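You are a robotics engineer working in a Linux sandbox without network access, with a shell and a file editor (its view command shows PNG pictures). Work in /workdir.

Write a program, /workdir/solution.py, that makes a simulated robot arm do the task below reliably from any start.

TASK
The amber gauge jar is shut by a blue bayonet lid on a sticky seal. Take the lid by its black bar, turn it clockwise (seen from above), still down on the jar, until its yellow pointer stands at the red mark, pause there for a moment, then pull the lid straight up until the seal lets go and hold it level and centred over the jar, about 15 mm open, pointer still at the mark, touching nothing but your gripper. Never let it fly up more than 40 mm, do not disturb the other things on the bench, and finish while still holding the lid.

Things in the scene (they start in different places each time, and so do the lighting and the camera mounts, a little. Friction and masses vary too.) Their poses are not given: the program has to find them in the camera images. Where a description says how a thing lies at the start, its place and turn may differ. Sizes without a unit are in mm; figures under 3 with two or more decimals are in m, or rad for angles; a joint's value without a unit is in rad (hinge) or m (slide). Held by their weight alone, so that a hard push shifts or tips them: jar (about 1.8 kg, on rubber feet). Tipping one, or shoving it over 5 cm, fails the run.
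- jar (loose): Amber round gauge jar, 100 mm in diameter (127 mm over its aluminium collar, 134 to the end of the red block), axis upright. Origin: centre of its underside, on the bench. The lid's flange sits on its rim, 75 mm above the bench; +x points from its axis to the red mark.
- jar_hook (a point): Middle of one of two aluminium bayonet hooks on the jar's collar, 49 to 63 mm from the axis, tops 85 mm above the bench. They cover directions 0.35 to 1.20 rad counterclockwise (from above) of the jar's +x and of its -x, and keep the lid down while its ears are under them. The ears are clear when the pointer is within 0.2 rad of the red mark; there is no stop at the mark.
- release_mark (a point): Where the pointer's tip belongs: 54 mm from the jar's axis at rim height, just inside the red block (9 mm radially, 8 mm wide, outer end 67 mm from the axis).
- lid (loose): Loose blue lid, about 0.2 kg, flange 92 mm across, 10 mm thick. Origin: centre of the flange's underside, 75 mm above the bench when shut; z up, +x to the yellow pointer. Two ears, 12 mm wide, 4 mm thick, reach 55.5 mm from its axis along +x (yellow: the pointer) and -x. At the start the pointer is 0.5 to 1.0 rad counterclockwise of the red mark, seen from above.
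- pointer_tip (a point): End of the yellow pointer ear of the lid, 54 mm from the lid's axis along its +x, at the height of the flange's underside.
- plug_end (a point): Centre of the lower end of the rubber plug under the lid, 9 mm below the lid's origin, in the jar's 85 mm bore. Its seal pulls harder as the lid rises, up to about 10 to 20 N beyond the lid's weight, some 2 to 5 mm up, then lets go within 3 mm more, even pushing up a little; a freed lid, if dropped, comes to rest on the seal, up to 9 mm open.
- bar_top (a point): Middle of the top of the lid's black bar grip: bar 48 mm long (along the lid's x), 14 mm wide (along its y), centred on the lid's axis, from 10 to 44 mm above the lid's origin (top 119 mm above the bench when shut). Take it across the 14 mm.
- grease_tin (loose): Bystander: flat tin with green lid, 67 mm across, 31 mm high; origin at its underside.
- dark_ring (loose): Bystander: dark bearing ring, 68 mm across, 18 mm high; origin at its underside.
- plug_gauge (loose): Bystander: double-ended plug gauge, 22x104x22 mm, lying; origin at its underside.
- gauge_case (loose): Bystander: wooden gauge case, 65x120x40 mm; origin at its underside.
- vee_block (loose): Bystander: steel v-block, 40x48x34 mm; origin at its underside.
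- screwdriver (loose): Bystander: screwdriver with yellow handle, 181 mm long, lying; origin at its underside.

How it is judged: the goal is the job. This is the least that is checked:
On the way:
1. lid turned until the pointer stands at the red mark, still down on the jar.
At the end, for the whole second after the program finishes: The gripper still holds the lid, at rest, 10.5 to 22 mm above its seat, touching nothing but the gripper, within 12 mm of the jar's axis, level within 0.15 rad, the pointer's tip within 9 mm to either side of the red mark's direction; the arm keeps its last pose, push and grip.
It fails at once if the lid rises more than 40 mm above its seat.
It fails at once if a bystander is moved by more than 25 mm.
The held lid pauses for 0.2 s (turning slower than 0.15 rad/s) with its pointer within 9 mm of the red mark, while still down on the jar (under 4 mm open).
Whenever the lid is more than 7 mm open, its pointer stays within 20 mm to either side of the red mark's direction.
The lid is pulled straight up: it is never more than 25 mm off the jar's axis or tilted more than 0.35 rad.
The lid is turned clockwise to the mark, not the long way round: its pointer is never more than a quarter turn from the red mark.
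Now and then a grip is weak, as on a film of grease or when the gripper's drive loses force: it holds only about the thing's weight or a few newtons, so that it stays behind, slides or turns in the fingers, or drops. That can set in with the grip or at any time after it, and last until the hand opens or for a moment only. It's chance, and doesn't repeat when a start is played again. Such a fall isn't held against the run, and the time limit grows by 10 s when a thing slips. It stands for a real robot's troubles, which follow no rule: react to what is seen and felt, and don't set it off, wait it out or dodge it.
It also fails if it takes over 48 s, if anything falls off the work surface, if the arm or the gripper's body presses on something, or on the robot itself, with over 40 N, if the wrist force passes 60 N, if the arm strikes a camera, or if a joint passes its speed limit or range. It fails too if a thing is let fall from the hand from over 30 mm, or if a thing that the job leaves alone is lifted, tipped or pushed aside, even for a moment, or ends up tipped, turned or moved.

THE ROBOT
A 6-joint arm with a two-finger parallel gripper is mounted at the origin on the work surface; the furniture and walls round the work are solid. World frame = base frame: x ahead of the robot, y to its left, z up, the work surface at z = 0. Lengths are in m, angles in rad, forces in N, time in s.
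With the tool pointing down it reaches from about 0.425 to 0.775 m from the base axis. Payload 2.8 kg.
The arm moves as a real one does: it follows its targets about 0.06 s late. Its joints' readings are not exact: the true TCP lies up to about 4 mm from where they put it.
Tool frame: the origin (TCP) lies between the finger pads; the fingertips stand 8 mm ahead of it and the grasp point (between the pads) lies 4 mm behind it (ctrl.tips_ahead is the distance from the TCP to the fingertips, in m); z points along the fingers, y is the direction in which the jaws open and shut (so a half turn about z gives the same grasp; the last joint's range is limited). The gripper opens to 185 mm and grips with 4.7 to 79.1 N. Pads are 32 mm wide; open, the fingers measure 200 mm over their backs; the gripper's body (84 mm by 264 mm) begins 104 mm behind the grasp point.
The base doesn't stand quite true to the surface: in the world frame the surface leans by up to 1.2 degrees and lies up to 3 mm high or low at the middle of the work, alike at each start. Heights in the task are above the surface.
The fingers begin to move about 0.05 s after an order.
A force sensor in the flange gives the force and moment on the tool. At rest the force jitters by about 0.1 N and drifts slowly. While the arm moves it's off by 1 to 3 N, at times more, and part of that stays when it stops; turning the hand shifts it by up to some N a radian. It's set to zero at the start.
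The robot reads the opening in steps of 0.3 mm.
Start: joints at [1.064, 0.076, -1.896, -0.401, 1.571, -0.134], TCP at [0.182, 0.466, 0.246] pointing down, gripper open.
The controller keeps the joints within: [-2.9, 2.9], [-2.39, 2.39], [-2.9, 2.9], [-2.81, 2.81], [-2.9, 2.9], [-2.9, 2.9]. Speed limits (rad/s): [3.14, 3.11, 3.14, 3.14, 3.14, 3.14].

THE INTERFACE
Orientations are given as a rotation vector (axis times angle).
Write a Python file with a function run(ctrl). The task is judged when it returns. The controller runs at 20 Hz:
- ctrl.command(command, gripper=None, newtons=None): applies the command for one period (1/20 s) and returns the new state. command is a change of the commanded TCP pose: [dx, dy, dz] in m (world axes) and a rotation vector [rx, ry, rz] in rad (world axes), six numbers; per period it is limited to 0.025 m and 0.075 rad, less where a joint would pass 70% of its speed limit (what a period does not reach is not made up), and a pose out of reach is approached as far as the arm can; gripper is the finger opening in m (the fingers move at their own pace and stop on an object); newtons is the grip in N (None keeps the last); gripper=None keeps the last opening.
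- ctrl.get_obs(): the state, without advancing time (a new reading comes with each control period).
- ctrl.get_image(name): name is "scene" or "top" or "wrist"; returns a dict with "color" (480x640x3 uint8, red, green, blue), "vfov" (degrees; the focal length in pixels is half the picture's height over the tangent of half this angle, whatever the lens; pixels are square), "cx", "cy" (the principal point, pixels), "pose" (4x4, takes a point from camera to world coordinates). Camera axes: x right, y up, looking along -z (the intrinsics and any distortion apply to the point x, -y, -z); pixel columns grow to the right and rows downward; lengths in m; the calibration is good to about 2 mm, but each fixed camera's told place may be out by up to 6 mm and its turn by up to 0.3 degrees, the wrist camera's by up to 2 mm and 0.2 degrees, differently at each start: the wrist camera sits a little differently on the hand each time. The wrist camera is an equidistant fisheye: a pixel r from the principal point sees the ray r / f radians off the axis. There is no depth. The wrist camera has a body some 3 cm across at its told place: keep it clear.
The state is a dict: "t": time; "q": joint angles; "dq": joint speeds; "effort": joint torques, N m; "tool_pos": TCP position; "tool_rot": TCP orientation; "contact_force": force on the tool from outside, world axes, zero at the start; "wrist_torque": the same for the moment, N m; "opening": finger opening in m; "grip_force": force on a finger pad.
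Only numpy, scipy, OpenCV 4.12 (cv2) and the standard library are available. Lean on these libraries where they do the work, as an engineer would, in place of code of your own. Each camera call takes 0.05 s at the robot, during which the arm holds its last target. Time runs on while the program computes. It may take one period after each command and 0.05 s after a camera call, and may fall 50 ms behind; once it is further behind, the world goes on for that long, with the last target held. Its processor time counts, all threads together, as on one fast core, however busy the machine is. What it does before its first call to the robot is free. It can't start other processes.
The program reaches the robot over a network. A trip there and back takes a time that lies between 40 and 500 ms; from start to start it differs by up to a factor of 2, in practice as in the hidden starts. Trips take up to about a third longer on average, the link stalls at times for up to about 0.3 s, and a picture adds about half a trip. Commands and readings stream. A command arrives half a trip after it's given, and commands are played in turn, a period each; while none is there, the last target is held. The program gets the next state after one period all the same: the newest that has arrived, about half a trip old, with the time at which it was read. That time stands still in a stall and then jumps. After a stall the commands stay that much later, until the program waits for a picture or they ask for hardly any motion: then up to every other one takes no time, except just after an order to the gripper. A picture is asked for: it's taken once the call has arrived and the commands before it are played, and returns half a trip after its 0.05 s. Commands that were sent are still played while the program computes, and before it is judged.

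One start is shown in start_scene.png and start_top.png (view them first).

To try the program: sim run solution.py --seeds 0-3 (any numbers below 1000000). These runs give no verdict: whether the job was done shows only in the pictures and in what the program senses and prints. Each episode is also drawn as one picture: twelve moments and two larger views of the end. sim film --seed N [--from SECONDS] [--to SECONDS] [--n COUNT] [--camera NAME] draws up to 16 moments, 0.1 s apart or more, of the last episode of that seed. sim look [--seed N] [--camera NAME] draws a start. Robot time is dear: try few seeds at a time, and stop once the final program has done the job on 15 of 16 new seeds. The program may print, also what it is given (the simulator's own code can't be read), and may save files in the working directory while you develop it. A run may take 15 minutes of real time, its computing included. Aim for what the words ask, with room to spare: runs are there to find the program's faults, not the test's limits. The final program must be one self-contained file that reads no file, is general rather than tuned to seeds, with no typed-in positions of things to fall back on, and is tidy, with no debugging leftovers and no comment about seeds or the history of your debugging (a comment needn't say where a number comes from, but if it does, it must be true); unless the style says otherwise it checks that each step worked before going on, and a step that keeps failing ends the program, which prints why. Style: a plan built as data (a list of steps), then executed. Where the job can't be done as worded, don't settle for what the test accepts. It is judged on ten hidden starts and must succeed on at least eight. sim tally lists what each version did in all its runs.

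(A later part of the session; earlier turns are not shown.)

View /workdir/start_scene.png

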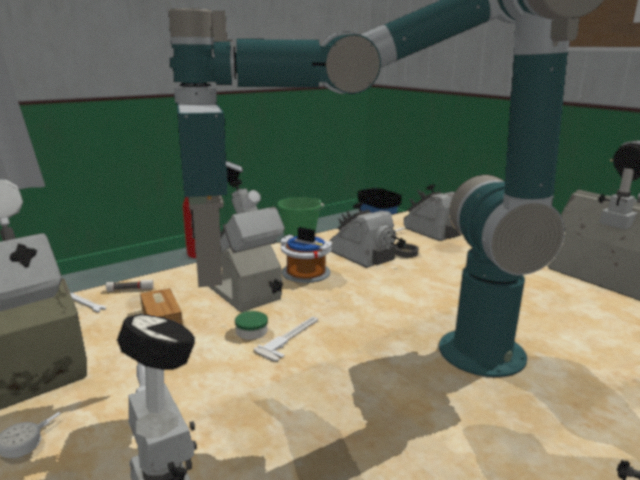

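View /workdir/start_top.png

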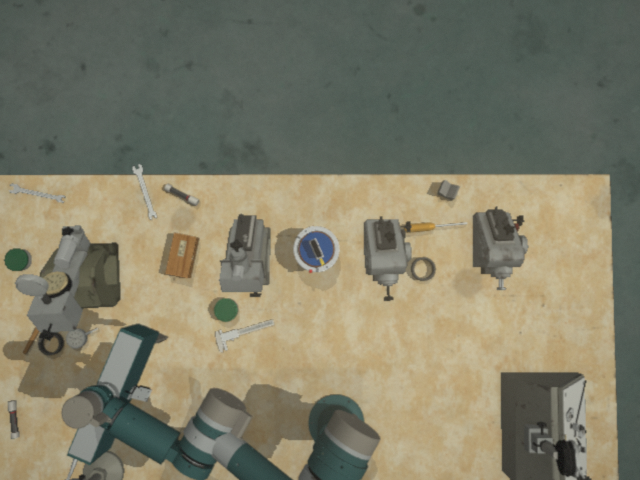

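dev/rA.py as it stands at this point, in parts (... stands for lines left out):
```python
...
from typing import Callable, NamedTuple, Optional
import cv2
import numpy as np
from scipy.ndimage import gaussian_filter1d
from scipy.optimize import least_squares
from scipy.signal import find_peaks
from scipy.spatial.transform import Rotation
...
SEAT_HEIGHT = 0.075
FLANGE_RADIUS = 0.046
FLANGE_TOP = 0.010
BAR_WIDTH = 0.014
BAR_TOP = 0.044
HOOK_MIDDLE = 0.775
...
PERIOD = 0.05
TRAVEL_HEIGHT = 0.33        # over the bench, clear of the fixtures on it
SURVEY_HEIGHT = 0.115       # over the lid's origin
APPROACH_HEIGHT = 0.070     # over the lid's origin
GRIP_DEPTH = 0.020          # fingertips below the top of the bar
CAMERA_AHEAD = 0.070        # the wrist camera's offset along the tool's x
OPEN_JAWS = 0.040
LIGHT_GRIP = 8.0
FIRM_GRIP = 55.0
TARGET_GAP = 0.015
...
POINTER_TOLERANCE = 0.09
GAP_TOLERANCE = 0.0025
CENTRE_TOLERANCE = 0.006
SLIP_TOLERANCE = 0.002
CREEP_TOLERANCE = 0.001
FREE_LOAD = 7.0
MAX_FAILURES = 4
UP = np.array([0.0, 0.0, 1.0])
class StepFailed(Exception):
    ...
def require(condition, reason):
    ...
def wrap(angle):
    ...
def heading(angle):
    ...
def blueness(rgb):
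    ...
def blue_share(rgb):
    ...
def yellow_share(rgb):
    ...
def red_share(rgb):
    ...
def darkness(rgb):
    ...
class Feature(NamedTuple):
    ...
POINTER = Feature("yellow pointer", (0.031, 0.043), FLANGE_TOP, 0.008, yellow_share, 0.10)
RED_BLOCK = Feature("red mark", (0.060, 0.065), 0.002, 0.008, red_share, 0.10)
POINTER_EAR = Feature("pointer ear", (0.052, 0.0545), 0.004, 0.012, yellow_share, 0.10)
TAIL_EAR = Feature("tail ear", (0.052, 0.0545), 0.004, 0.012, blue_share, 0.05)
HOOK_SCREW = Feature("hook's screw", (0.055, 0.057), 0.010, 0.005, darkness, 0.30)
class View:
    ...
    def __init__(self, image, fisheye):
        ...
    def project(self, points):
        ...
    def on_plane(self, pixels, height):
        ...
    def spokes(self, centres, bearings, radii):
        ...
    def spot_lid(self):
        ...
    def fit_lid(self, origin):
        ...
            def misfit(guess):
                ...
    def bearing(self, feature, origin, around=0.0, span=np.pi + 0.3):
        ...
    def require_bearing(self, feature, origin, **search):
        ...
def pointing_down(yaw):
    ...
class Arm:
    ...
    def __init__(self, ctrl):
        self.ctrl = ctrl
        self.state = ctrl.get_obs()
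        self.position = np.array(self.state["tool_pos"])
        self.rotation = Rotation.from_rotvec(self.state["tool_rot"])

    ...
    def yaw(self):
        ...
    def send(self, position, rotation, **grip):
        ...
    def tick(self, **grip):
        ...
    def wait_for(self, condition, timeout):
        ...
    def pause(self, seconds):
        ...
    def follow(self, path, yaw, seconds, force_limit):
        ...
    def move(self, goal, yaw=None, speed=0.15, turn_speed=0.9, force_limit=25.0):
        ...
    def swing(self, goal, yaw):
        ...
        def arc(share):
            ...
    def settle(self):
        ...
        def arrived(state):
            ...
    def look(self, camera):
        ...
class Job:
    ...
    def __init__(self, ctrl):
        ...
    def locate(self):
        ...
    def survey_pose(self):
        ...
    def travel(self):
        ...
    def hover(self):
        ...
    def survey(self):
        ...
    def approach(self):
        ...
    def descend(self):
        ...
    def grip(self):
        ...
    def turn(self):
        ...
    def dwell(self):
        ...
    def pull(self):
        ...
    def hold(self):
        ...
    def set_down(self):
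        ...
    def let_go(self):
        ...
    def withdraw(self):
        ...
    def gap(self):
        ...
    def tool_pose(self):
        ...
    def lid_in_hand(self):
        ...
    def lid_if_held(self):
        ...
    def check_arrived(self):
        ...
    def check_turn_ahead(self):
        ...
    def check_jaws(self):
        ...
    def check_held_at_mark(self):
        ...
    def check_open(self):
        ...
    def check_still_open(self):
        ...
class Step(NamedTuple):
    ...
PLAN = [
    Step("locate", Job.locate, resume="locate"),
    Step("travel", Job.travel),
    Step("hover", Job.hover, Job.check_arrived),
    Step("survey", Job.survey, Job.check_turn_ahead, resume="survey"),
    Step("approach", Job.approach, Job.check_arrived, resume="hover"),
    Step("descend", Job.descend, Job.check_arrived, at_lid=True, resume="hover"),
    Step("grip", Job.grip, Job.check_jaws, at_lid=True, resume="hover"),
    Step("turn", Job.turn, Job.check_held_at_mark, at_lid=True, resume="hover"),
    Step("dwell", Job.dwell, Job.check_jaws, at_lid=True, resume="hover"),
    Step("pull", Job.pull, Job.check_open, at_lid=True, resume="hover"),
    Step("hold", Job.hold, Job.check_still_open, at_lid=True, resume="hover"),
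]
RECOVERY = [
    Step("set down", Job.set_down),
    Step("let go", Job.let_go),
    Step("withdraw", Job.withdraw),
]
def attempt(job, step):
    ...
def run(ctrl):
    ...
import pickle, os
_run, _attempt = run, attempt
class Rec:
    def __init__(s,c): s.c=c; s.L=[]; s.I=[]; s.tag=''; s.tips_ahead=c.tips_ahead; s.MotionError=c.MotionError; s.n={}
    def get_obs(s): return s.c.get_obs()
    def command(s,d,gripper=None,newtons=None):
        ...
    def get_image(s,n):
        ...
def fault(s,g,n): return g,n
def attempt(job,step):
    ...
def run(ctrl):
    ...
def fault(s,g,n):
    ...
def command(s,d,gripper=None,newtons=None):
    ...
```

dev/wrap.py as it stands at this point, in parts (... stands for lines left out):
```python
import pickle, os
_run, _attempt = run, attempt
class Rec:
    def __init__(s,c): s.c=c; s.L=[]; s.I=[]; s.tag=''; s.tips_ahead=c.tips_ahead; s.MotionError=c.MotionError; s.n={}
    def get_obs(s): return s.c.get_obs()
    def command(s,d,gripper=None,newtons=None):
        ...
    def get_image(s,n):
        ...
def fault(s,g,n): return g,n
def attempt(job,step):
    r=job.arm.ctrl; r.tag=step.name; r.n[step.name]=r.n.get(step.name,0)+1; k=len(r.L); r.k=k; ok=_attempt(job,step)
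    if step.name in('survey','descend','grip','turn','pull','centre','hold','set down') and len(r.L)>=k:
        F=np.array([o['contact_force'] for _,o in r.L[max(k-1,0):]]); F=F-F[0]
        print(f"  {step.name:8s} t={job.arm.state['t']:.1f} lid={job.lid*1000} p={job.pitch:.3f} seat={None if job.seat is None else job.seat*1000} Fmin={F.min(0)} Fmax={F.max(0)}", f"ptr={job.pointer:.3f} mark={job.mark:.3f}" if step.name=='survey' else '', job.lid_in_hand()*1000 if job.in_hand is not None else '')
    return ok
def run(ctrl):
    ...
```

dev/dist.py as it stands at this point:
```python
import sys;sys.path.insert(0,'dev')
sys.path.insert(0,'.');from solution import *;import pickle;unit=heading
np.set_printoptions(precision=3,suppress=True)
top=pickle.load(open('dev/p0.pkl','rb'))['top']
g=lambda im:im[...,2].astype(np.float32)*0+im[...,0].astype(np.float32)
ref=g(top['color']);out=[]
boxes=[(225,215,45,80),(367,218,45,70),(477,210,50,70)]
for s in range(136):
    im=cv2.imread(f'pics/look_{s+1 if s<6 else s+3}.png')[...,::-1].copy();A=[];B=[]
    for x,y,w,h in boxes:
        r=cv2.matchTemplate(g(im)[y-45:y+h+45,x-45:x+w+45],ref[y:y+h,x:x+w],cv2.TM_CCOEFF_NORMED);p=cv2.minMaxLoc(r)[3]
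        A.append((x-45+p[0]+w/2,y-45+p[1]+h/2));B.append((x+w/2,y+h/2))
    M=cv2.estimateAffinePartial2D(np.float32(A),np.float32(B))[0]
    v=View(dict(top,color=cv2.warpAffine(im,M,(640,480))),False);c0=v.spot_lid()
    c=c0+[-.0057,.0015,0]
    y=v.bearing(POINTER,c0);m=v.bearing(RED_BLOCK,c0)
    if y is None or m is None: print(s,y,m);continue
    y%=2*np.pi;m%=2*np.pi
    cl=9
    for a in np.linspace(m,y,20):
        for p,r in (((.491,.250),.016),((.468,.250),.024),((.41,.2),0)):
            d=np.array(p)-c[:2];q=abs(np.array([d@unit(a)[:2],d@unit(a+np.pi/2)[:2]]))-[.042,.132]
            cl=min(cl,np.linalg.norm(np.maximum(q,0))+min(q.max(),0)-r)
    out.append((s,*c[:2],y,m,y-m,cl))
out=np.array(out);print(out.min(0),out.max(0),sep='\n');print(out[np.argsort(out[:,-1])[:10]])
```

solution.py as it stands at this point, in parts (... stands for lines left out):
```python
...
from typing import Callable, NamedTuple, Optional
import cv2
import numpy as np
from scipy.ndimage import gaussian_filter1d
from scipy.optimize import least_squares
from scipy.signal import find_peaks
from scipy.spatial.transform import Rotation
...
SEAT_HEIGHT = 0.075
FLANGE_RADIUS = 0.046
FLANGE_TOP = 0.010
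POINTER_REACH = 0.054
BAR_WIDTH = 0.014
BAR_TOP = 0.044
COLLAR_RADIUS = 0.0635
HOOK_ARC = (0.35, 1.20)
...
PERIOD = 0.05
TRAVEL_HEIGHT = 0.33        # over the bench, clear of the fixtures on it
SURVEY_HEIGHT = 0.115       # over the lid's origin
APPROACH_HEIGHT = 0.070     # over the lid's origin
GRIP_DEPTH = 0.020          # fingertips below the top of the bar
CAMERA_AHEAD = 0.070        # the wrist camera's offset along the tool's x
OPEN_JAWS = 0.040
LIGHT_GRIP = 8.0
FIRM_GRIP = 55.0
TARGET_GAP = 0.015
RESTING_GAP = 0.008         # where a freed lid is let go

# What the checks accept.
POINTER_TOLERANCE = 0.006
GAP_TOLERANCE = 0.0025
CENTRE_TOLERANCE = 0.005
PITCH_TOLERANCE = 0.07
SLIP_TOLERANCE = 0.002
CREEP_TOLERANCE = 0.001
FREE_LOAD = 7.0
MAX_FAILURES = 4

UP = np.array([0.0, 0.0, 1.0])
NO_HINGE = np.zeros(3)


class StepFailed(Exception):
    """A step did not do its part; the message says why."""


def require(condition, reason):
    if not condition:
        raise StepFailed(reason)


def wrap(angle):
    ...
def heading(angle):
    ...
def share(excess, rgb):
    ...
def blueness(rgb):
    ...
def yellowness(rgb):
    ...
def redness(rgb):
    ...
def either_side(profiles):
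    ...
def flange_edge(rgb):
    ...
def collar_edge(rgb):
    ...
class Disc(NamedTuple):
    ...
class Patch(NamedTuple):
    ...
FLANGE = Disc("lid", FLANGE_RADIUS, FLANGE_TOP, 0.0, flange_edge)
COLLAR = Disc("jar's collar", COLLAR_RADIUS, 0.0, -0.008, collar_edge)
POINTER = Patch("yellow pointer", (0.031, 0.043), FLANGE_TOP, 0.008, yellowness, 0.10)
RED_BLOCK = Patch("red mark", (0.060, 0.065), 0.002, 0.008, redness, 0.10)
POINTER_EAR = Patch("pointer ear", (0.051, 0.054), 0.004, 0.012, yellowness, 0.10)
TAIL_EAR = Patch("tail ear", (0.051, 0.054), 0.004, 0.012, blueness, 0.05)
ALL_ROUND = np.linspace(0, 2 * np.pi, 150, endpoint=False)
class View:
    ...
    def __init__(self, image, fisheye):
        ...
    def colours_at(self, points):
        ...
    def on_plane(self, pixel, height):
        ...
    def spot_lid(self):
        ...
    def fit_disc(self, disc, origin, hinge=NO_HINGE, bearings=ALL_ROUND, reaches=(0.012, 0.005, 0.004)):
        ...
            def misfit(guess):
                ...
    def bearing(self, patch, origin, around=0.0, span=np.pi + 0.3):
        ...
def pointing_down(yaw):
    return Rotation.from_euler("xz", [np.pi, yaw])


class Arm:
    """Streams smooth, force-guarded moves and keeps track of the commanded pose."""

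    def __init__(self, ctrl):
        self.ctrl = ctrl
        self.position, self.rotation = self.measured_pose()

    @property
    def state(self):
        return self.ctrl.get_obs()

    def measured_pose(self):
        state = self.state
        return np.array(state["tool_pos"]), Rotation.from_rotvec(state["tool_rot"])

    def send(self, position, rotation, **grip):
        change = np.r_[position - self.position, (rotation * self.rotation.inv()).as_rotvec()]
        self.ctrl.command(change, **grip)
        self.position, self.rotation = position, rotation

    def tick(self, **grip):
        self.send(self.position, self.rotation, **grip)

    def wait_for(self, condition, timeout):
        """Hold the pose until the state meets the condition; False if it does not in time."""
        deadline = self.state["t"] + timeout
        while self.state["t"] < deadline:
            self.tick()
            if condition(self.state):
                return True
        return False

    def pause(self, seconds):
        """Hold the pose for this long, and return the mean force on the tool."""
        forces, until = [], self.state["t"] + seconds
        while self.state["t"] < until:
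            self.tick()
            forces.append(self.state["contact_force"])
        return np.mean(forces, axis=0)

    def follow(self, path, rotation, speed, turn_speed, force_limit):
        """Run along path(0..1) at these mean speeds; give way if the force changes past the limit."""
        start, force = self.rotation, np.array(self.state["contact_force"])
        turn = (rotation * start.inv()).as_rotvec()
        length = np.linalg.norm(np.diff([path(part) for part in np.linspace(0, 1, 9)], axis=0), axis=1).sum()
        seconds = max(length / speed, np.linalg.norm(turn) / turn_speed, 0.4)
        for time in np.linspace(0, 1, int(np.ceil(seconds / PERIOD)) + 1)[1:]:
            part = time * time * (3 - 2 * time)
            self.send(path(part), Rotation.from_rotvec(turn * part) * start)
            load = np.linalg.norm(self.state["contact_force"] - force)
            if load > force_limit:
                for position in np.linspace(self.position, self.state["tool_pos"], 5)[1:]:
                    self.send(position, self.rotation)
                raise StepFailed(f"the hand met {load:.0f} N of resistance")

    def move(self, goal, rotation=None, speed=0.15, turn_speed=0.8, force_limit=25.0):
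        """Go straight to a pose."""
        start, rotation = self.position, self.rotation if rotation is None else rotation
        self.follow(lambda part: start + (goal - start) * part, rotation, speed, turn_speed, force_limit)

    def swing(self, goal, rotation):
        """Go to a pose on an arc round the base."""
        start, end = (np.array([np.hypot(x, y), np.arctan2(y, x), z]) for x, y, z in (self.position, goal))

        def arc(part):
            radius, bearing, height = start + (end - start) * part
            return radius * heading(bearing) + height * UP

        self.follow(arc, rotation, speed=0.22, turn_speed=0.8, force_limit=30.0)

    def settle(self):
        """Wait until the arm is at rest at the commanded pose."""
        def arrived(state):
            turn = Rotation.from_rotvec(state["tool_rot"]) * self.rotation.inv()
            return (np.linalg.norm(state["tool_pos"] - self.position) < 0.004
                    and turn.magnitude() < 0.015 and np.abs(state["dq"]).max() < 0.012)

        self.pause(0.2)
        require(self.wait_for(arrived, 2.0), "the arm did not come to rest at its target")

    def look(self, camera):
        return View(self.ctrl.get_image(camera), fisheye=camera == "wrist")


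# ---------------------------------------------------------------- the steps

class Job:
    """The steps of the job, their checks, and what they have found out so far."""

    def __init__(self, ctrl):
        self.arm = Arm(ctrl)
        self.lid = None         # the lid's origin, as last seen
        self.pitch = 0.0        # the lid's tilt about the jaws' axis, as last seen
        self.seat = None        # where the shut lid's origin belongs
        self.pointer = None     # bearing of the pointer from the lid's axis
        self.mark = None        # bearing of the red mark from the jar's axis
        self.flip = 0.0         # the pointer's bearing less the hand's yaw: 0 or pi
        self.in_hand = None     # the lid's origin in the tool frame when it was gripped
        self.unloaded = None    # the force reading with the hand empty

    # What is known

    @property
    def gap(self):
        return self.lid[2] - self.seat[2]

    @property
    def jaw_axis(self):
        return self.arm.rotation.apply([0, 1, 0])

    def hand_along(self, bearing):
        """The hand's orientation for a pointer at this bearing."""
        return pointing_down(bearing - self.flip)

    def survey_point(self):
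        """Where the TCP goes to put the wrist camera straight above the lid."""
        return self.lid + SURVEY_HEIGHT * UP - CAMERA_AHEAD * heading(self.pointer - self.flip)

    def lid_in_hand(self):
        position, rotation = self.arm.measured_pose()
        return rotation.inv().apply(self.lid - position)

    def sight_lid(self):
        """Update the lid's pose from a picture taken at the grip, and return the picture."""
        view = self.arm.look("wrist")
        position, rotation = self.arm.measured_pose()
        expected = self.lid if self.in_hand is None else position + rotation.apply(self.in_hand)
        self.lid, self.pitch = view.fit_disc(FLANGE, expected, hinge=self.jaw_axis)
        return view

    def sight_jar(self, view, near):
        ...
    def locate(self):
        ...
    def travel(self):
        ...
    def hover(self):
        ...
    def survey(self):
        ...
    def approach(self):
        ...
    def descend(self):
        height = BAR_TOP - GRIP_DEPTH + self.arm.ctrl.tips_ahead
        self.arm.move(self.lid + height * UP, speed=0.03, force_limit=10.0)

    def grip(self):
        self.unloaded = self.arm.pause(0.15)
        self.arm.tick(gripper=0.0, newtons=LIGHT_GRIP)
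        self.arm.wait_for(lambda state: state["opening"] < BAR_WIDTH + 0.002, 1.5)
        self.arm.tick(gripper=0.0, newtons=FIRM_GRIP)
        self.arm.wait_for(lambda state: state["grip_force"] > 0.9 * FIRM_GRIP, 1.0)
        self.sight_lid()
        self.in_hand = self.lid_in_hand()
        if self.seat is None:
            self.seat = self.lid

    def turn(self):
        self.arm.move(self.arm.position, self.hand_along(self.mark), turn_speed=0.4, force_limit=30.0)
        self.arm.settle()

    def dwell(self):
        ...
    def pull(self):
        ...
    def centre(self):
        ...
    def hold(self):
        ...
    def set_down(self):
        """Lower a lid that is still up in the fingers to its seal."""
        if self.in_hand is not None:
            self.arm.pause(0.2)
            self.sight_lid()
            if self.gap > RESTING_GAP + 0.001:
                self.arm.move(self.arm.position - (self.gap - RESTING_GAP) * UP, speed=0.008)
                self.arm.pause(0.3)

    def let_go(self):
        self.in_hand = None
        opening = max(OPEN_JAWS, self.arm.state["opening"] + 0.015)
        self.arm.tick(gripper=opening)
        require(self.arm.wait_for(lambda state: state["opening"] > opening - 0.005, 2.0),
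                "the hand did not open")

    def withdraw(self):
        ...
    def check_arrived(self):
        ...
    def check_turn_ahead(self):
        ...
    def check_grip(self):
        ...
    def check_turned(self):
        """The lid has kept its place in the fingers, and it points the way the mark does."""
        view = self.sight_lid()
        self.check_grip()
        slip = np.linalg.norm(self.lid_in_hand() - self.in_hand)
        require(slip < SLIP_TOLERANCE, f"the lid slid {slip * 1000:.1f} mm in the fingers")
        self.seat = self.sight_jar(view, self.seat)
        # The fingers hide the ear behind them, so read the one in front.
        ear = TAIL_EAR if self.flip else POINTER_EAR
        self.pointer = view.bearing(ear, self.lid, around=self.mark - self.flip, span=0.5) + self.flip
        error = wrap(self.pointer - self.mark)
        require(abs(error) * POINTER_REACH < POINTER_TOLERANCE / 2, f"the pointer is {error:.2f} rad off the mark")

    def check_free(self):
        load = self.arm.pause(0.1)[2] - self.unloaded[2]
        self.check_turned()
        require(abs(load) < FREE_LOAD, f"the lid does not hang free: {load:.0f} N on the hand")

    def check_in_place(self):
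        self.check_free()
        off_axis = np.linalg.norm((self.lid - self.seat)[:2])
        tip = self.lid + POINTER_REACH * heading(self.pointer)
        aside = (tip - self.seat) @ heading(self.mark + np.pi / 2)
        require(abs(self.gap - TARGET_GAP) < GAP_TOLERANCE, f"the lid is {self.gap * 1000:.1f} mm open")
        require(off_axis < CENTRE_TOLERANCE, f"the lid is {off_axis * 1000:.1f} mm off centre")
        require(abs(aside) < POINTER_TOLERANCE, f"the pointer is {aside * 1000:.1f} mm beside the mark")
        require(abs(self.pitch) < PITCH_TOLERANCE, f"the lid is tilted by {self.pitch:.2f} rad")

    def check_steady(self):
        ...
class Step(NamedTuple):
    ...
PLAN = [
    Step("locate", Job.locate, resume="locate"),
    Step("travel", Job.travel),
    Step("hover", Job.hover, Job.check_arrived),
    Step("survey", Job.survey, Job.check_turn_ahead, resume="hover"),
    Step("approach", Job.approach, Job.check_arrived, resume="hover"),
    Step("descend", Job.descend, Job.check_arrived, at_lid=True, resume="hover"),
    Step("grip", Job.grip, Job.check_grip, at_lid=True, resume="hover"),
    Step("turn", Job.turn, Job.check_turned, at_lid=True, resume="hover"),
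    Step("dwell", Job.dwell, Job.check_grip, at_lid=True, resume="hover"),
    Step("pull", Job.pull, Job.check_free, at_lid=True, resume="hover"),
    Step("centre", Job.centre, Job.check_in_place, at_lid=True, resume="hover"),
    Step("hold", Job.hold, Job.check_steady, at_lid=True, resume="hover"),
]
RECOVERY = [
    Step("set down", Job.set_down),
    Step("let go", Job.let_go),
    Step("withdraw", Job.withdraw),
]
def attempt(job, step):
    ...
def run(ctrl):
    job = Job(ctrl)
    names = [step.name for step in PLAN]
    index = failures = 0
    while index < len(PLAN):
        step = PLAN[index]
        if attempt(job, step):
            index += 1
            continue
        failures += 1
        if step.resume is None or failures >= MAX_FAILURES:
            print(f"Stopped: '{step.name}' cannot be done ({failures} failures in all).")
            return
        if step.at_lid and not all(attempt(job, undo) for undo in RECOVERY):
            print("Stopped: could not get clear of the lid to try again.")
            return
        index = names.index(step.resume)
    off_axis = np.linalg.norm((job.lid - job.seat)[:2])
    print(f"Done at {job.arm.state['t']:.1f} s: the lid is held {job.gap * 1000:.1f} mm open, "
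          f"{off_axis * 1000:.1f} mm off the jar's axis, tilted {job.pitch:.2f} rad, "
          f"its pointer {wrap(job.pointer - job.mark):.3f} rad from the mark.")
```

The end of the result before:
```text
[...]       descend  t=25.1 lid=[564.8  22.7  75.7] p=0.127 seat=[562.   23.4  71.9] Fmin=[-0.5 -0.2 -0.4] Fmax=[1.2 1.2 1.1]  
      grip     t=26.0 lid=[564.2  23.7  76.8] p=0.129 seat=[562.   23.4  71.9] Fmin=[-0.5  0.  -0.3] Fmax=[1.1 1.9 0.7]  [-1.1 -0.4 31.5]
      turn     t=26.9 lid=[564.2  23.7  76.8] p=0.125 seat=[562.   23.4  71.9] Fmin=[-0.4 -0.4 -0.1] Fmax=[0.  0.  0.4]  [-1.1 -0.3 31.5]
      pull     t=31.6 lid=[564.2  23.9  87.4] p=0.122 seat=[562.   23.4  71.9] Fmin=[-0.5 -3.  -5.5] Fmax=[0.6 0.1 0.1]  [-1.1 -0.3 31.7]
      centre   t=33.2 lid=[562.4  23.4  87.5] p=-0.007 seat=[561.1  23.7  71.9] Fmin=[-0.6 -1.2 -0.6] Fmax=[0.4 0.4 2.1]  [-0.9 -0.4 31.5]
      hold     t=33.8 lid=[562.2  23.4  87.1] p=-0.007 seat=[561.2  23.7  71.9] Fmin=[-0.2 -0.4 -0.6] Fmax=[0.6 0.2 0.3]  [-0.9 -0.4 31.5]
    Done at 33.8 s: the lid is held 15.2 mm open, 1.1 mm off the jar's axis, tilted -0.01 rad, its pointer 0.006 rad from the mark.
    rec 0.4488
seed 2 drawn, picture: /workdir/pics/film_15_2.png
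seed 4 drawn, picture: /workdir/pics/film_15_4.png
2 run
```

```bash
cd /workdir; python3 - <<'E'
s=open('solution.py').read()
def rep(a,b):
    global s
    assert s.count(a)==1,a
    s=s.replace(a,b)
rep('''    def lid_in_hand(self):
        position, rotation = self.arm.measured_pose()
        return rotation.inv().apply(self.lid - position)

''','')
rep('''        position, rotation = self.arm.measured_pose()
        expected = self.lid if self.in_hand is None else position + rotation.apply(self.in_hand)
        self.lid, self.pitch = view.fit_disc(FLANGE, expected, hinge=self.jaw_axis)
''','''        expected = self.lid if self.as_gripped is None else view.eye + view.axes @ self.as_gripped
        self.lid, self.pitch = view.fit_disc(FLANGE, expected, hinge=self.jaw_axis)
        self.in_hand = (self.lid - view.eye) @ view.axes
''')
rep('''        self.in_hand = None     # the lid's origin in the tool frame when it was gripped
''','''        self.in_hand = None     # the lid's origin in the wrist camera's frame, as last seen
        self.as_gripped = None  # the same when the grip closed; None while the hand is empty
''')
rep("self.in_hand = self.lid_in_hand()","self.as_gripped = self.in_hand")
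rep("        if self.in_hand is not None:","        if self.as_gripped is not None:")
rep("        self.in_hand = None\n        opening","        self.as_gripped = None\n        opening")
rep("self.lid_in_hand() - self.in_hand","self.in_hand - self.as_gripped")
s=s.replace("self.lid_in_hand()","self.in_hand")
rep('''        self.position, self.rotation = self.measured_pose()
''','''        self.position = np.array(self.state["tool_pos"])
        self.rotation = Rotation.from_rotvec(self.state["tool_rot"])
''')
rep('''    def measured_pose(self):
        state = self.state
        return np.array(state["tool_pos"]), Rotation.from_rotvec(state["tool_rot"])

''','')
rep('''    def check_in_place(self):
        self.check_free()
        off_axis = np.linalg.norm((self.lid - self.seat)[:2])
''','''    def check_in_place(self):
        self.check_free()
''')
rep('''require(off_axis < CENTRE_TOLERANCE, f"the lid is {off_axis * 1000''','''require(self.off_axis < CENTRE_TOLERANCE, f"the lid is {self.off_axis * 1000''')
rep('''    off_axis = np.linalg.norm((job.lid - job.seat)[:2])
''','')
rep('f"{off_axis * 1000','f"{job.off_axis * 1000')
rep('''    @property
    def jaw_axis''','''    @property
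    def off_axis(self):
        return np.linalg.norm((self.lid - self.seat)[:2])

    @property
    def jaw_axis''')
open('solution.py','w').write(s)
E
sed -i 's/job.lid_in_hand()/job.in_hand/' dev/wrap.py
sim run solution.py --seeds 200-207
```

```text
seed 200: ran (19.69 s)
  peaks (forces smoothed over 0.04 s; joint_speed as a share of its limit): {'wrist_N': 16.01, 'joint_speed': 0.29}
  printed:
    Done at 18.4 s: the lid is held 15.0 mm open, 0.0 mm off the jar's axis, tilted -0.01 rad, its pointer 0.005 rad from the mark.
seed 201: ran (20.47 s)
  peaks (forces smoothed over 0.04 s; joint_speed as a share of its limit): {'wrist_N': 13.98, 'joint_speed': 0.26}
  printed:
    Done at 19.1 s: the lid is held 15.4 mm open, 0.2 mm off the jar's axis, tilted -0.02 rad, its pointer -0.001 rad from the mark.
seed 202: ran (20.54 s)
  peaks (forces smoothed over 0.04 s; joint_speed as a share of its limit): {'wrist_N': 13.03, 'joint_speed': 0.27}
  printed:
    Done at 19.2 s: the lid is held 15.1 mm open, 0.2 mm off the jar's axis, tilted -0.00 rad, its pointer 0.003 rad from the mark.
seed 203: ran (20.23 s)
  peaks (forces smoothed over 0.04 s; joint_speed as a share of its limit): {'wrist_N': 16.16, 'joint_speed': 0.25}
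  printed:
    Done at 18.9 s: the lid is held 15.2 mm open, 0.1 mm off the jar's axis, tilted -0.01 rad, its pointer -0.001 rad from the mark.
seed 204: ran (20.32 s)
  peaks (forces smoothed over 0.04 s; joint_speed as a share of its limit): {'wrist_N': 14.91, 'joint_speed': 0.25}
  printed:
    Done at 19.0 s: the lid is held 15.0 mm open, 0.1 mm off the jar's axis, tilted -0.02 rad, its pointer 0.002 rad from the mark.
seed 205: ran (20.02 s)
  peaks (forces smoothed over 0.04 s; joint_speed as a share of its limit): {'wrist_N': 16.41, 'joint_speed': 0.25}
  printed:
    Done at 18.7 s: the lid is held 15.2 mm open, 0.1 mm off the jar's axis, tilted -0.03 rad, its pointer -0.002 rad from the mark.
seed 206: stopped at 9.54 s: the arm or the gripper's body pressed on something with over 40 N (gripper body/arm wrist3 on frame_gauge_c12) (9.54 s)
  peaks (forces smoothed over 0.04 s; joint_speed as a share of its limit): {'wrist_N': 36.22, 'joint_speed': 0.28}
seed 207: ran (20.5 s)
  peaks (forces smoothed over 0.04 s; joint_speed as a share of its limit): {'wrist_N': 16.58, 'joint_speed': 0.25}
  printed:
    Done at 19.1 s: the lid is held 15.7 mm open, 0.2 mm off the jar's axis, tilted 0.04 rad, its pointer -0.007 rad from the mark.
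seed 200 drawn, picture: /workdir/pics/film_23_200.png
seed 201 drawn, picture: /workdir/pics/film_23_201.png
seed 202 drawn, picture: /workdir/pics/film_23_202.png
seed 203 drawn, picture: /workdir/pics/film_23_203.png
seed 204 drawn, picture: /workdir/pics/film_23_204.png
seed 205 drawn, picture: /workdir/pics/film_23_205.png
seed 206 drawn, picture: /workdir/pics/film_23_206.png
seed 207 drawn, picture: /workdir/pics/film_23_207.png
8 run
```

View /workdir/pics/film_23_206.png

```bash
cd /workdir; sim look --seed 206 --camera top; sim film --seed 206 --from 9.2 --to 9.5 --n 1 --camera scene
```

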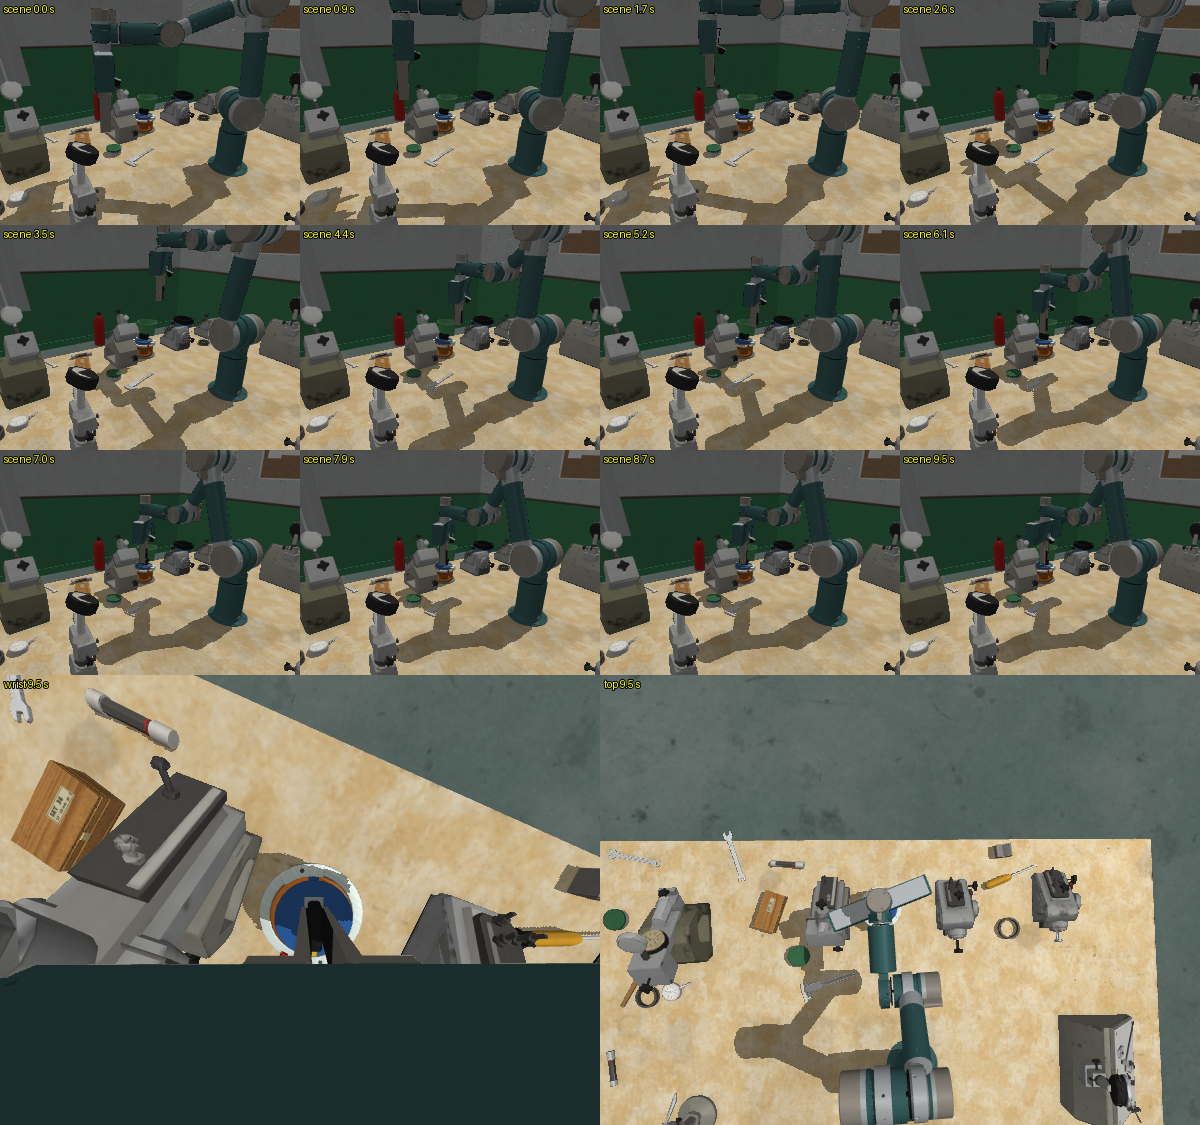

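```text
picture: /workdir/pics/look_139.png
picture: /workdir/pics/part_2_206.png
```

```bash
cd /workdir; for s in $(seq 136 199) $(seq 300 399); do sim look --seed $s --camera top | sed "s/.*: /$s /"; done > dev/looks.txt; python3 - <<'E' >> dev/looks.txt
for s in range(136): print(s,f'pics/look_{s+1 if s<6 else s+3}.png')
print(206,'pics/look_139.png')
E
python3 - <<'E'
s=open('/workdir/dev/dist.py').read()
s=s.replace("for s in range(136):\n    im=cv2.imread(f'pics/look_{s+1 if s<6 else s+3}.png')","for s,f in map(str.split,open('dev/looks.txt')):\n    s=int(s);im=cv2.imread(f)")
s=s.replace("[.042,.132]","[.024,.132]").replace(",((.41,.2),0))",")").replace("[:10]","[:24]").replace("-.0057,.0015","-.0037,.0022")
open('/workdir/dev/dist.py','w').write(s+"np.save('dev/dist.npy',out);print(len(out))")
E
python3 dev/dist.py
```

```text
[ 0.     0.456  0.008  3.051  2.543  0.478 -0.007]
[399.      0.626   0.117   4.717   3.736   1.019   0.124]
[[345.      0.488   0.1     3.592   2.732   0.859  -0.007]
 [206.      0.488   0.097   3.869   2.931   0.939  -0.004]
 [349.      0.477   0.095   3.753   2.824   0.928  -0.003]
 [ 42.      0.499   0.095   4.3     3.382   0.919   0.   ]
 [198.      0.493   0.092   3.799   3.218   0.581   0.002]
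 [ 91.      0.472   0.089   3.846   2.906   0.94    0.003]
 [390.      0.507   0.092   3.818   3.143   0.675   0.004]
 [146.      0.518   0.095   3.818   2.962   0.856   0.005]
 [162.      0.526   0.098   4.145   3.531   0.614   0.005]
 [ 55.      0.496   0.089   3.793   2.815   0.978   0.005]
 [116.      0.515   0.095   4.447   3.673   0.774   0.005]
 [364.      0.474   0.087   3.367   2.76    0.607   0.005]
 [140.      0.482   0.087   3.376   2.787   0.589   0.006]
 [101.      0.523   0.095   3.971   3.268   0.703   0.006]
 [173.      0.464   0.084   3.725   3.117   0.608   0.008]
 [310.      0.512   0.089   4.226   3.365   0.861   0.008]
 [123.      0.536   0.098   3.387   2.771   0.615   0.009]
 [ 92.      0.523   0.092   3.415   2.938   0.478   0.009]
 [150.      0.515   0.089   3.477   2.935   0.542   0.009]
 [372.      0.512   0.089   3.173   2.625   0.548   0.009]
 [181.      0.509   0.087   4.005   3.262   0.742   0.01 ]
 [144.      0.52    0.089   3.574   2.654   0.92    0.011]
 [108.      0.474   0.081   3.898   2.96    0.937   0.011]
 [ 73.      0.509   0.092   4.309   3.711   0.598   0.011]]
301
```

```bash
cd /workdir; sed 's/turn_speed=0.4, force_limit=30.0/turn_speed=0.15, force_limit=16.0/; s/MAX_FAILURES = 4/MAX_FAILURES = 1/' solution.py > dev/x.py; cat dev/x.py dev/wrap.py > dev/r.py; sim run dev/r.py --seeds 206; python3 - <<'E'
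import pickle,glob,os,numpy as np
from scipy.spatial.transform import Rotation as R
np.set_printoptions(precision=2,suppress=True,linewidth=200)
fs=sorted(glob.glob('dev/rec/*'),key=os.path.getmtime)
I,L=pickle.load(open(fs[-1],'rb'))
for o in [o for t,o in L if t=='turn'][-24:]: print(round(o['t'],2),o['tool_pos']*1000,round(R.from_rotvec(o['tool_rot']).as_euler('xyz')[2],3),o['contact_force'],o['wrist_torque'])
for f in fs[:-1]:
    I,L=pickle.load(open(f,'rb'));T=[o for t,o in L if t=='turn'][:45]
    F=np.array([o['contact_force'] for o in T]);M=np.array([o['wrist_torque'] for o in T])
    print(f,'dF(6 ticks) xy',np.linalg.norm((F[6:]-F[:-6])[:,:2],axis=1).max().round(1),'dMz',abs(M[:,2]-M[0,2]).max().round(2))
E
```

```text
seed 206: ran (12.62 s)
  peaks (forces smoothed over 0.04 s; joint_speed as a share of its limit): {'wrist_N': 23.52, 'joint_speed': 0.28}
  printed:
      survey   t=4.7 lid=[488.5  98.5  71.9] p=0.000 seat=None Fmin=[0. 0. 0.] Fmax=[0. 0. 0.] ptr=-2.414 mark=-3.346 
      descend  t=7.5 lid=[488.5  98.5  71.9] p=0.000 seat=None Fmin=[-0.8 -0.7 -0.6] Fmax=[1.4 0.8 1.2]  
      grip     t=8.4 lid=[487.5  98.6  72.8] p=-0.015 seat=[487.5  98.6  72.8] Fmin=[-0.1 -2.9 -0.7] Fmax=[2.3 0.2 0.1]  [ 16.2  21.6 243.8]
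    11.0 s: 'turn' failed: the hand met 21 N of resistance
      turn     t=11.0 lid=[487.5  98.6  72.8] p=-0.015 seat=[487.5  98.6  72.8] Fmin=[ -9.9 -20.6  -0.5] Fmax=[0.4 0.8 7.5]  [ 16.2  21.6 243.8]
    Stopped: 'turn' cannot be done (1 failures in all).
    rec 0.4342
seed 206 drawn, picture: /workdir/pics/film_24_206.png
1 run
9.91 [488.75  98.85 104.5 ] 0.617 [ 1.1  -1.67  1.27] [-0.92 -0.31  0.1 ]
9.95 [488.75  98.85 104.5 ] 0.61 [ 1.05 -1.68  1.3 ] [-0.93 -0.28  0.11]
10.01 [488.75  98.85 104.5 ] 0.601 [ 1.68 -1.59  1.38] [-0.91 -0.32  0.11]
10.05 [488.76  98.85 104.51] 0.594 [ 0.99 -1.35  1.75] [-0.91 -0.34  0.13]
10.11 [488.75  98.85 104.5 ] 0.585 [ 0.69 -2.43  2.41] [-0.92 -0.35  0.1 ]
10.16 [488.76  98.85 104.51] 0.576 [ 0.8  -2.06  2.26] [-0.89 -0.37  0.11]
10.21 [488.76  98.85 104.51] 0.568 [ 0.82 -2.34  2.09] [-0.95 -0.3   0.13]
10.26 [488.76  98.84 104.51] 0.559 [ 0.75 -2.    2.23] [-0.95 -0.33  0.13]
10.31 [488.76  98.85 104.51] 0.55 [ 0.76 -1.88  1.89] [-0.95 -0.32  0.12]
10.36 [488.76  98.85 104.51] 0.541 [ 0.8  -1.6   2.31] [-0.93 -0.36  0.13]
10.41 [488.77  98.85 104.52] 0.532 [ 0.94 -1.75  2.56] [-0.94 -0.39  0.11]
10.45 [488.77  98.85 104.52] 0.524 [ 1.15 -2.35  2.97] [-0.95 -0.39  0.11]
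10.5 [488.77  98.85 104.52] 0.514 [ 2.   -2.58  2.02] [-0.97 -0.4   0.1 ]
10.56 [488.77  98.85 104.52] 0.503 [ 1.06 -2.44  1.84] [-0.94 -0.39  0.11]
10.61 [488.78  98.77 104.52] 0.493 [ 1.12 -1.8   2.96] [-0.92 -0.39  0.12]
10.65 [488.78  98.76 104.52] 0.485 [ 1.24 -2.66  2.08] [-0.93 -0.37  0.12]
10.71 [488.79  98.75 104.53] 0.473 [ 0.98 -2.96  2.63] [-0.95 -0.39  0.1 ]
10.76 [488.79  98.72 104.53] 0.463 [-0.2  -5.21  3.35] [-1.11 -0.25  0.36]
10.81 [488.8   98.32 104.52] 0.455 [ -3.96 -11.95   5.51] [-1.4   0.29  1.23]
10.86 [488.82  97.88 104.52] 0.447 [ -8.32 -18.     8.63] [-1.53  0.78  2.02]
10.91 [488.91  97.3  104.55] 0.435 [ -3.35 -20.67   4.26] [-1.73  0.16  1.66]
10.96 [489.01  96.73 104.56] 0.423 [ -3.38 -21.73   4.78] [-1.85  0.08  1.57]
10.97 [489.03  96.64 104.56] 0.422 [ -3.37 -22.22   5.08] [-1.87  0.13  1.64]
10.97 [489.03  96.64 104.56] 0.422 [ -3.37 -22.22   5.08] [-1.87  0.13  1.64]
dev/rec/0.4201.pkl dF(6 ticks) xy 2.1 dMz 0.14
dev/rec/0.4308.pkl dF(6 ticks) xy 2.4 dMz 0.28
dev/rec/0.4386.pkl dF(6 ticks) xy 2.8 dMz 0.21
dev/rec/0.4467.pkl dF(6 ticks) xy 4.1 dMz 0.2
dev/rec/0.4484.pkl dF(6 ticks) xy 3.7 dMz 0.16
dev/rec/0.4331.pkl dF(6 ticks) xy 2.0 dMz 0.1
dev/rec/0.4488.pkl dF(6 ticks) xy 5.1 dMz 0.18
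```

```bash
cd /workdir; python3 - <<'E'
s=open('solution.py').read()
def rep(a,b):
    global s
    assert s.count(a)==1,a
    s=s.replace(a,b)
rep('''def require(condition''','''class Obstructed(StepFailed):
    """A move met resistance; `push` is the force that the hand felt."""

    def __init__(self, push, twist):
        super().__init__(f"the hand met resistance ({np.linalg.norm(push):.0f} N, {abs(twist):.1f} N m)")
        self.push = push


def require(condition''')
i=s.index("    def follow(");j=s.index("    def swing(")
s=s[:i]+'''    def follow(self, path, rotation, speed, turn_speed, force_limit, twist_limit=np.inf):
        """Run along path(0..1) at these mean speeds; back off if the load changes past a limit."""
        start, before = self.rotation, self.state
        turn = (rotation * start.inv()).as_rotvec()
        length = np.linalg.norm(np.diff([path(part) for part in np.linspace(0, 1, 9)], axis=0), axis=1).sum()
        seconds = max(length / speed, np.linalg.norm(turn) / turn_speed, 0.4)
        time = np.linspace(0, 1, int(np.ceil(seconds / PERIOD)) + 1)
        parts = time * time * (3 - 2 * time)

        def go_to(part):
            self.send(path(part), Rotation.from_rotvec(turn * part) * start)

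        for index in range(1, len(parts)):
            go_to(parts[index])
            push = self.state["contact_force"] - before["contact_force"]
            twist = self.state["wrist_torque"][2] - before["wrist_torque"][2]
            if np.linalg.norm(push) > force_limit or abs(twist) > twist_limit:
                for part in parts[:index][::-1][:BACK_OFF_PERIODS]:
                    go_to(part)
                raise Obstructed(push, twist)

    def move(self, goal, rotation=None, speed=0.15, turn_speed=0.8, force_limit=25.0, twist_limit=np.inf):
        """Go straight to a pose."""
        start, rotation = self.position, self.rotation if rotation is None else rotation
        self.follow(lambda part: start + (goal - start) * part, rotation, speed, turn_speed,
                    force_limit, twist_limit)

'''+s[j:]
rep('''        self.arm.move(self.arm.position, self.hand_along(self.mark), turn_speed=0.4, force_limit=30.0)
        self.arm.settle()
''','''        """Turn slowly and by feel: the gripper's wide body sweeps close to what stands beside the jar."""
        while True:
            try:
                self.arm.move(self.arm.position, self.hand_along(self.mark), turn_speed=0.15, twist_limit=0.7)
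                break
            except Obstructed as obstacle:
                if self.jar_slid:
                    raise
                print(f"{self.arm.state['t']:.1f} s: {obstacle} in the turn; sliding the jar clear")
                self.slide_jar(obstacle.push)
        self.arm.settle()

    def slide_jar(self, push):
        """Slide the jar by its lid, away from whatever an end of the gripper's body has touched."""
        self.jar_slid = True
        shift = SIDESTEP * np.sign(push @ self.jaw_axis) * self.jaw_axis
        self.arm.move(self.arm.position + shift, speed=0.008, force_limit=35.0)
        self.arm.pause(0.4)
        self.seat = self.seat + shift
''')
rep('''        self.unloaded = None    # the force reading with the hand empty
''','''        self.unloaded = None    # the force reading with the hand empty
        self.jar_slid = False   # the jar is slid to make room once at most
''')
rep("RESTING_GAP = 0.008         # where a freed lid is let go\n","RESTING_GAP = 0.008         # where a freed lid is let go\nSIDESTEP = 0.012            # how far the jar is slid if the turn is obstructed\nBACK_OFF_PERIODS = 14\n")
rep("speed=0.03, force_limit=10.0","speed=0.02, force_limit=8.0")
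open('solution.py','w').write(s)
E
cat solution.py dev/wrap.py > dev/r.py; sim run dev/r.py --seeds 206,345,349
```

```text
seed 206: ran (49.4 s, 0.06 s of it while the program computed)
  peaks (forces smoothed over 0.04 s; joint_speed as a share of its limit): {'wrist_N': 34.85, 'joint_speed': 0.28}
  printed:
      survey   t=4.7 lid=[488.5  98.5  71.9] p=0.000 seat=None Fmin=[0. 0. 0.] Fmax=[0. 0. 0.] ptr=-2.414 mark=-3.346 
      descend  t=8.2 lid=[488.5  98.5  71.9] p=0.000 seat=None Fmin=[-0.6 -0.7 -0.5] Fmax=[1.4 0.6 0.7]  
      grip     t=9.0 lid=[487.5  98.6  72.9] p=-0.013 seat=[487.5  98.6  72.9] Fmin=[-0.1 -1.6 -1.8] Fmax=[2.5 0.1 0.1]  [ 16.2  21.6 243.9]
    12.3 s: the hand met resistance (18 N, 1.7 N m) in the turn; sliding the jar clear
      turn     t=19.6 lid=[494.4  91.3  74. ] p=0.023 seat=[492.4  92.7  72.9] Fmin=[-16.  -31.5  -3.3] Fmax=[ 3.8  9.6 13.1]  [ 16.   21.2 242.9]
    25.6 s: 'pull' failed: the lid slid 13.1 mm in the fingers
      pull     t=25.6 lid=[492.7  90.5  74.7] p=0.004 seat=[492.4  92.7  72.9] Fmin=[-0.9 -1.9 -8.5] Fmax=[4.6 1.2 1.3]  [ 15.   19.9 256.9]
      set down t=26.0 lid=[492.7  90.5  74.7] p=0.005 seat=[492.4  92.7  72.9] Fmin=[-0.1 -0.2 -0.4] Fmax=[0.2 0.2 0. ]  [ 15.   19.9 256.9]
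      survey   t=28.1 lid=[492.9  92.5  72.3] p=0.005 seat=[492.4  92.7  72.9] Fmin=[0. 0. 0.] Fmax=[0. 0. 0.] ptr=2.939 mark=2.929 [ 15.   19.9 256.9]
      descend  t=31.5 lid=[492.9  92.5  72.3] p=0.005 seat=[492.4  92.7  72.9] Fmin=[-0.6 -0.3 -0.4] Fmax=[1.3 0.7 1.1]  [ 15.   19.9 256.9]
    32.4 s: 'grip' failed: the grip is only 17 N
      grip     t=32.4 lid=[492.2  93.5  73.1] p=0.008 seat=[492.4  92.7  72.9] Fmin=[-0.7 -0.7 -0.2] Fmax=[0.1 1.1 3.5]  [ 16.3  21.5 244.1]
      set down t=32.8 lid=[492.2  93.5  73.1] p=0.009 seat=[492.4  92.7  72.9] Fmin=[ 0.  -0.6 -2.5] Fmax=[1. 0. 0.]  [ 16.3  21.5 244.1]
      survey   t=35.0 lid=[493.1  93.5  72.5] p=0.009 seat=[492.4  92.7  72.9] Fmin=[0. 0. 0.] Fmax=[0. 0. 0.] ptr=2.939 mark=2.929 [ 16.3  21.5 244.1]
      descend  t=38.5 lid=[493.1  93.5  72.5] p=0.009 seat=[492.4  92.7  72.9] Fmin=[-0.4 -1.  -0.6] Fmax=[1.4 0.5 1.6]  [ 16.3  21.5 244.1]
      grip     t=39.3 lid=[492.4  93.8  73.1] p=0.017 seat=[492.4  92.7  72.9] Fmin=[-2.4 -1.4 -0.3] Fmax=[0.1 0.  2.8]  [ 16.4  21.4 244.2]
      turn     t=40.2 lid=[492.4  93.8  73.2] p=0.019 seat=[492.5  92.6  72.9] Fmin=[-0.6 -0.6 -0.5] Fmax=[0.5 0.2 0.3]  [ 16.4  21.4 244.1]
      pull     t=46.4 lid=[492.3  94.9  88. ] p=-0.002 seat=[492.7  93.1  72.9] Fmin=[ -0.4  -1.2 -16.9] Fmax=[6.1 4.4 0.5]  [ 16.2  21.3 244.8]
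      centre   t=47.4 lid=[492.6  93.1  87.9] p=-0.000 seat=[492.7  93.1  72.9] Fmin=[-0.3 -0.3 -0.2] Fmax=[0.5 0.3 0.5]  [ 16.1  21.3 244.8]
      hold     t=48.0 lid=[492.7  93.   88. ] p=0.003 seat=[492.7  93.1  72.9] Fmin=[-0.4 -0.   0. ] Fmax=[0.1 0.3 0.8]  [ 16.1  21.3 244.8]
    Done at 48.0 s: the lid is held 15.1 mm open, 0.1 mm off the jar's axis, tilted 0.00 rad, its pointer 0.002 rad from the mark.
    rec 0.4342
seed 345: ran (27.11 s)
  peaks (forces smoothed over 0.04 s; joint_speed as a share of its limit): {'wrist_N': 18.78, 'joint_speed': 0.28}
  printed:
      survey   t=4.5 lid=[488.7 102.1  73.1] p=0.000 seat=None Fmin=[0. 0. 0.] Fmax=[0. 0. 0.] ptr=-2.656 mark=-3.515 
    8.2 s: 'descend' failed: the hand met resistance (9 N, 0.7 N m)
      descend  t=8.2 lid=[488.7 102.1  73.1] p=0.000 seat=None Fmin=[ -7.6 -14.3  -1.2] Fmax=[ 2.1  0.2 11.6]  
      set down t=8.2 lid=[488.7 102.1  73.1] p=0.000 seat=None Fmin=[0. 0. 0.] Fmax=[0. 0. 0.]  
      survey   t=10.2 lid=[488.7 102.1  73.1] p=0.000 seat=None Fmin=[0. 0. 0.] Fmax=[0. 0. 0.] ptr=-2.653 mark=-3.515 
    14.0 s: 'descend' failed: the hand met resistance (8 N, 0.6 N m)
      descend  t=14.0 lid=[488.7 102.1  73.1] p=0.000 seat=None Fmin=[-4.8 -9.5 -0.7] Fmax=[1.2 0.5 8.2]  
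      set down t=14.0 lid=[488.7 102.1  73.1] p=0.000 seat=None Fmin=[0. 0. 0.] Fmax=[0. 0. 0.]  
      survey   t=16.0 lid=[488.7 102.1  73.1] p=0.000 seat=None Fmin=[0. 0. 0.] Fmax=[0. 0. 0.] ptr=-2.652 mark=-3.514 
    19.9 s: 'descend' failed: the hand met resistance (9 N, 0.8 N m)
      descend  t=19.9 lid=[488.7 102.1  73.1] p=0.000 seat=None Fmin=[-5.  -9.8 -1.7] Fmax=[1.  0.9 8.3]  
      set down t=19.9 lid=[488.7 102.1  73.1] p=0.000 seat=None Fmin=[0. 0. 0.] Fmax=[0. 0. 0.]  
      survey   t=21.8 lid=[488.7 102.1  73.1] p=0.000 seat=None Fmin=[0. 0. 0.] Fmax=[0. 0. 0.] ptr=-2.652 mark=-3.514 
    25.7 s: 'descend' failed: the hand met resistance (9 N, 0.7 N m)
      descend  t=25.7 lid=[488.7 102.1  73.1] p=0.000 seat=None Fmin=[-4.5 -8.9 -1.8] Fmax=[1.4 1.  7.4]  
    Stopped: 'descend' cannot be done (4 failures in all).
    rec 0.4411
seed 349: ran (45.55 s)
  peaks (forces smoothed over 0.04 s; joint_speed as a share of its limit): {'wrist_N': 32.33, 'joint_speed': 0.28}
  printed:
      survey   t=4.8 lid=[476.6  96.6  73. ] p=0.000 seat=None Fmin=[0. 0. 0.] Fmax=[0. 0. 0.] ptr=-2.500 mark=-3.440 
      descend  t=8.3 lid=[476.6  96.6  73. ] p=0.000 seat=None Fmin=[-0.1 -0.5 -0.5] Fmax=[1.5 1.5 1.8]  
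      grip     t=9.4 lid=[475.8  96.8  74.2] p=0.008 seat=[475.8  96.8  74.2] Fmin=[-0.2 -1.5 -0.3] Fmax=[0.6 0.1 0.9]  [ 16.3  21.4 243.6]
    12.5 s: the hand met resistance (14 N, 1.5 N m) in the turn; sliding the jar clear
    16.2 s: 'turn' failed: the hand met resistance (25 N, 0.5 N m)
      turn     t=16.2 lid=[475.8  96.8  74.2] p=0.008 seat=[481.2  86.1  74.2] Fmin=[-18.7 -18.5  -2. ] Fmax=[ 3.8 14.4 22.4]  [ 16.3  21.4 243.6]
      set down t=16.6 lid=[479.9  90.6  74.4] p=0.007 seat=[481.2  86.1  74.2] Fmin=[-0.6 -0.7 -0.1] Fmax=[0.2 0.  0.3]  [ 16.2  21.7 243.7]
      survey   t=18.9 lid=[478.5  94.1  73. ] p=0.007 seat=[481.2  86.1  74.2] Fmin=[0. 0. 0.] Fmax=[0. 0. 0.] ptr=-2.681 mark=-3.465 [ 16.2  21.7 243.7]
      descend  t=22.4 lid=[478.5  94.1  73. ] p=0.007 seat=[481.2  86.1  74.2] Fmin=[-0.4 -0.7 -0.8] Fmax=[1.6 0.8 1.2]  [ 16.2  21.7 243.7]
      grip     t=23.8 lid=[477.8  94.3  74.2] p=0.008 seat=[481.2  86.1  74.2] Fmin=[-0.4 -0.3 -0.3] Fmax=[0.9 1.2 2.9]  [ 16.4  21.4 243.6]
    26.0 s: 'turn' failed: the hand met resistance (10 N, 0.7 N m)
      turn     t=26.0 lid=[477.8  94.3  74.2] p=0.008 seat=[481.2  86.1  74.2] Fmin=[ -7.1 -21.3  -1.3] Fmax=[4.1 0.5 3.5]  [ 16.4  21.4 243.6]
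      set down t=26.5 lid=[477.8  94.4  74.1] p=0.003 seat=[481.2  86.1  74.2] Fmin=[-0.3 -0.4 -0.2] Fmax=[0.3 0.  0.4]  [ 16.4  21.4 243.8]
      survey   t=28.8 lid=[478.3  94.7  73.2] p=0.003 seat=[481.2  86.1  74.2] Fmin=[0. 0. 0.] Fmax=[0. 0. 0.] ptr=-2.735 mark=-3.465 [ 16.4  21.4 243.8]
      descend  t=32.2 lid=[478.3  94.7  73.2] p=0.003 seat=[481.2  86.1  74.2] Fmin=[-1.  -1.1 -1.1] Fmax=[1.  0.9 0.6]  [ 16.4  21.4 243.8]
      grip     t=33.3 lid=[477.6  94.8  74.1] p=0.012 seat=[481.2  86.1  74.2] Fmin=[-0.1 -4.5  0. ] Fmax=[1.  0.1 2.3]  [ 16.4  21.4 244. ]
    35.0 s: 'turn' failed: the hand met resistance (12 N, 0.9 N m)
      turn     t=35.0 lid=[477.6  94.8  74.1] p=0.012 seat=[481.2  86.1  74.2] Fmin=[ -8.4 -20.5  -0.4] Fmax=[3.8 1.6 4.1]  [ 16.4  21.4 244. ]
      set down t=35.5 lid=[477.5  94.8  74. ] p=0.007 seat=[481.2  86.1  74.2] Fmin=[-0.1 -0.1 -0.6] Fmax=[0.4 0.3 0. ]  [ 16.5  21.4 244.1]
      survey   t=37.8 lid=[478.4  94.8  73.2] p=0.007 seat=[481.2  86.1  74.2] Fmin=[0. 0. 0.] Fmax=[0. 0. 0.] ptr=-2.750 mark=-3.464 [ 16.5  21.4 244.1]
      descend  t=41.3 lid=[478.4  94.8  73.2] p=0.007 seat=[481.2  86.1  74.2] Fmin=[-0.2 -0.2 -1.2] Fmax=[1.3 1.5 0.8]  [ 16.5  21.4 244.1]
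      grip     t=42.3 lid=[477.7  94.9  74.1] p=0.013 seat=[481.2  86.1  74.2] Fmin=[-0.  -2.7 -0.2] Fmax=[2.  0.1 1.1]  [ 16.4  21.3 243.9]
    44.0 s: 'turn' failed: the hand met resistance (15 N, 1.1 N m)
      turn     t=44.0 lid=[477.7  94.9  74.1] p=0.013 seat=[481.2  86.1  74.2] Fmin=[-10.7 -26.   -0.3] Fmax=[3.  1.  6.1]  [ 16.4  21.3 243.9]
    Stopped: 'turn' cannot be done (4 failures in all).
    rec 0.4322
seed 206 drawn, picture: /workdir/pics/film_27_206.png
seed 345 drawn, picture: /workdir/pics/film_27_345.png
seed 349 drawn, picture: /workdir/pics/film_27_349.png
3 run
```

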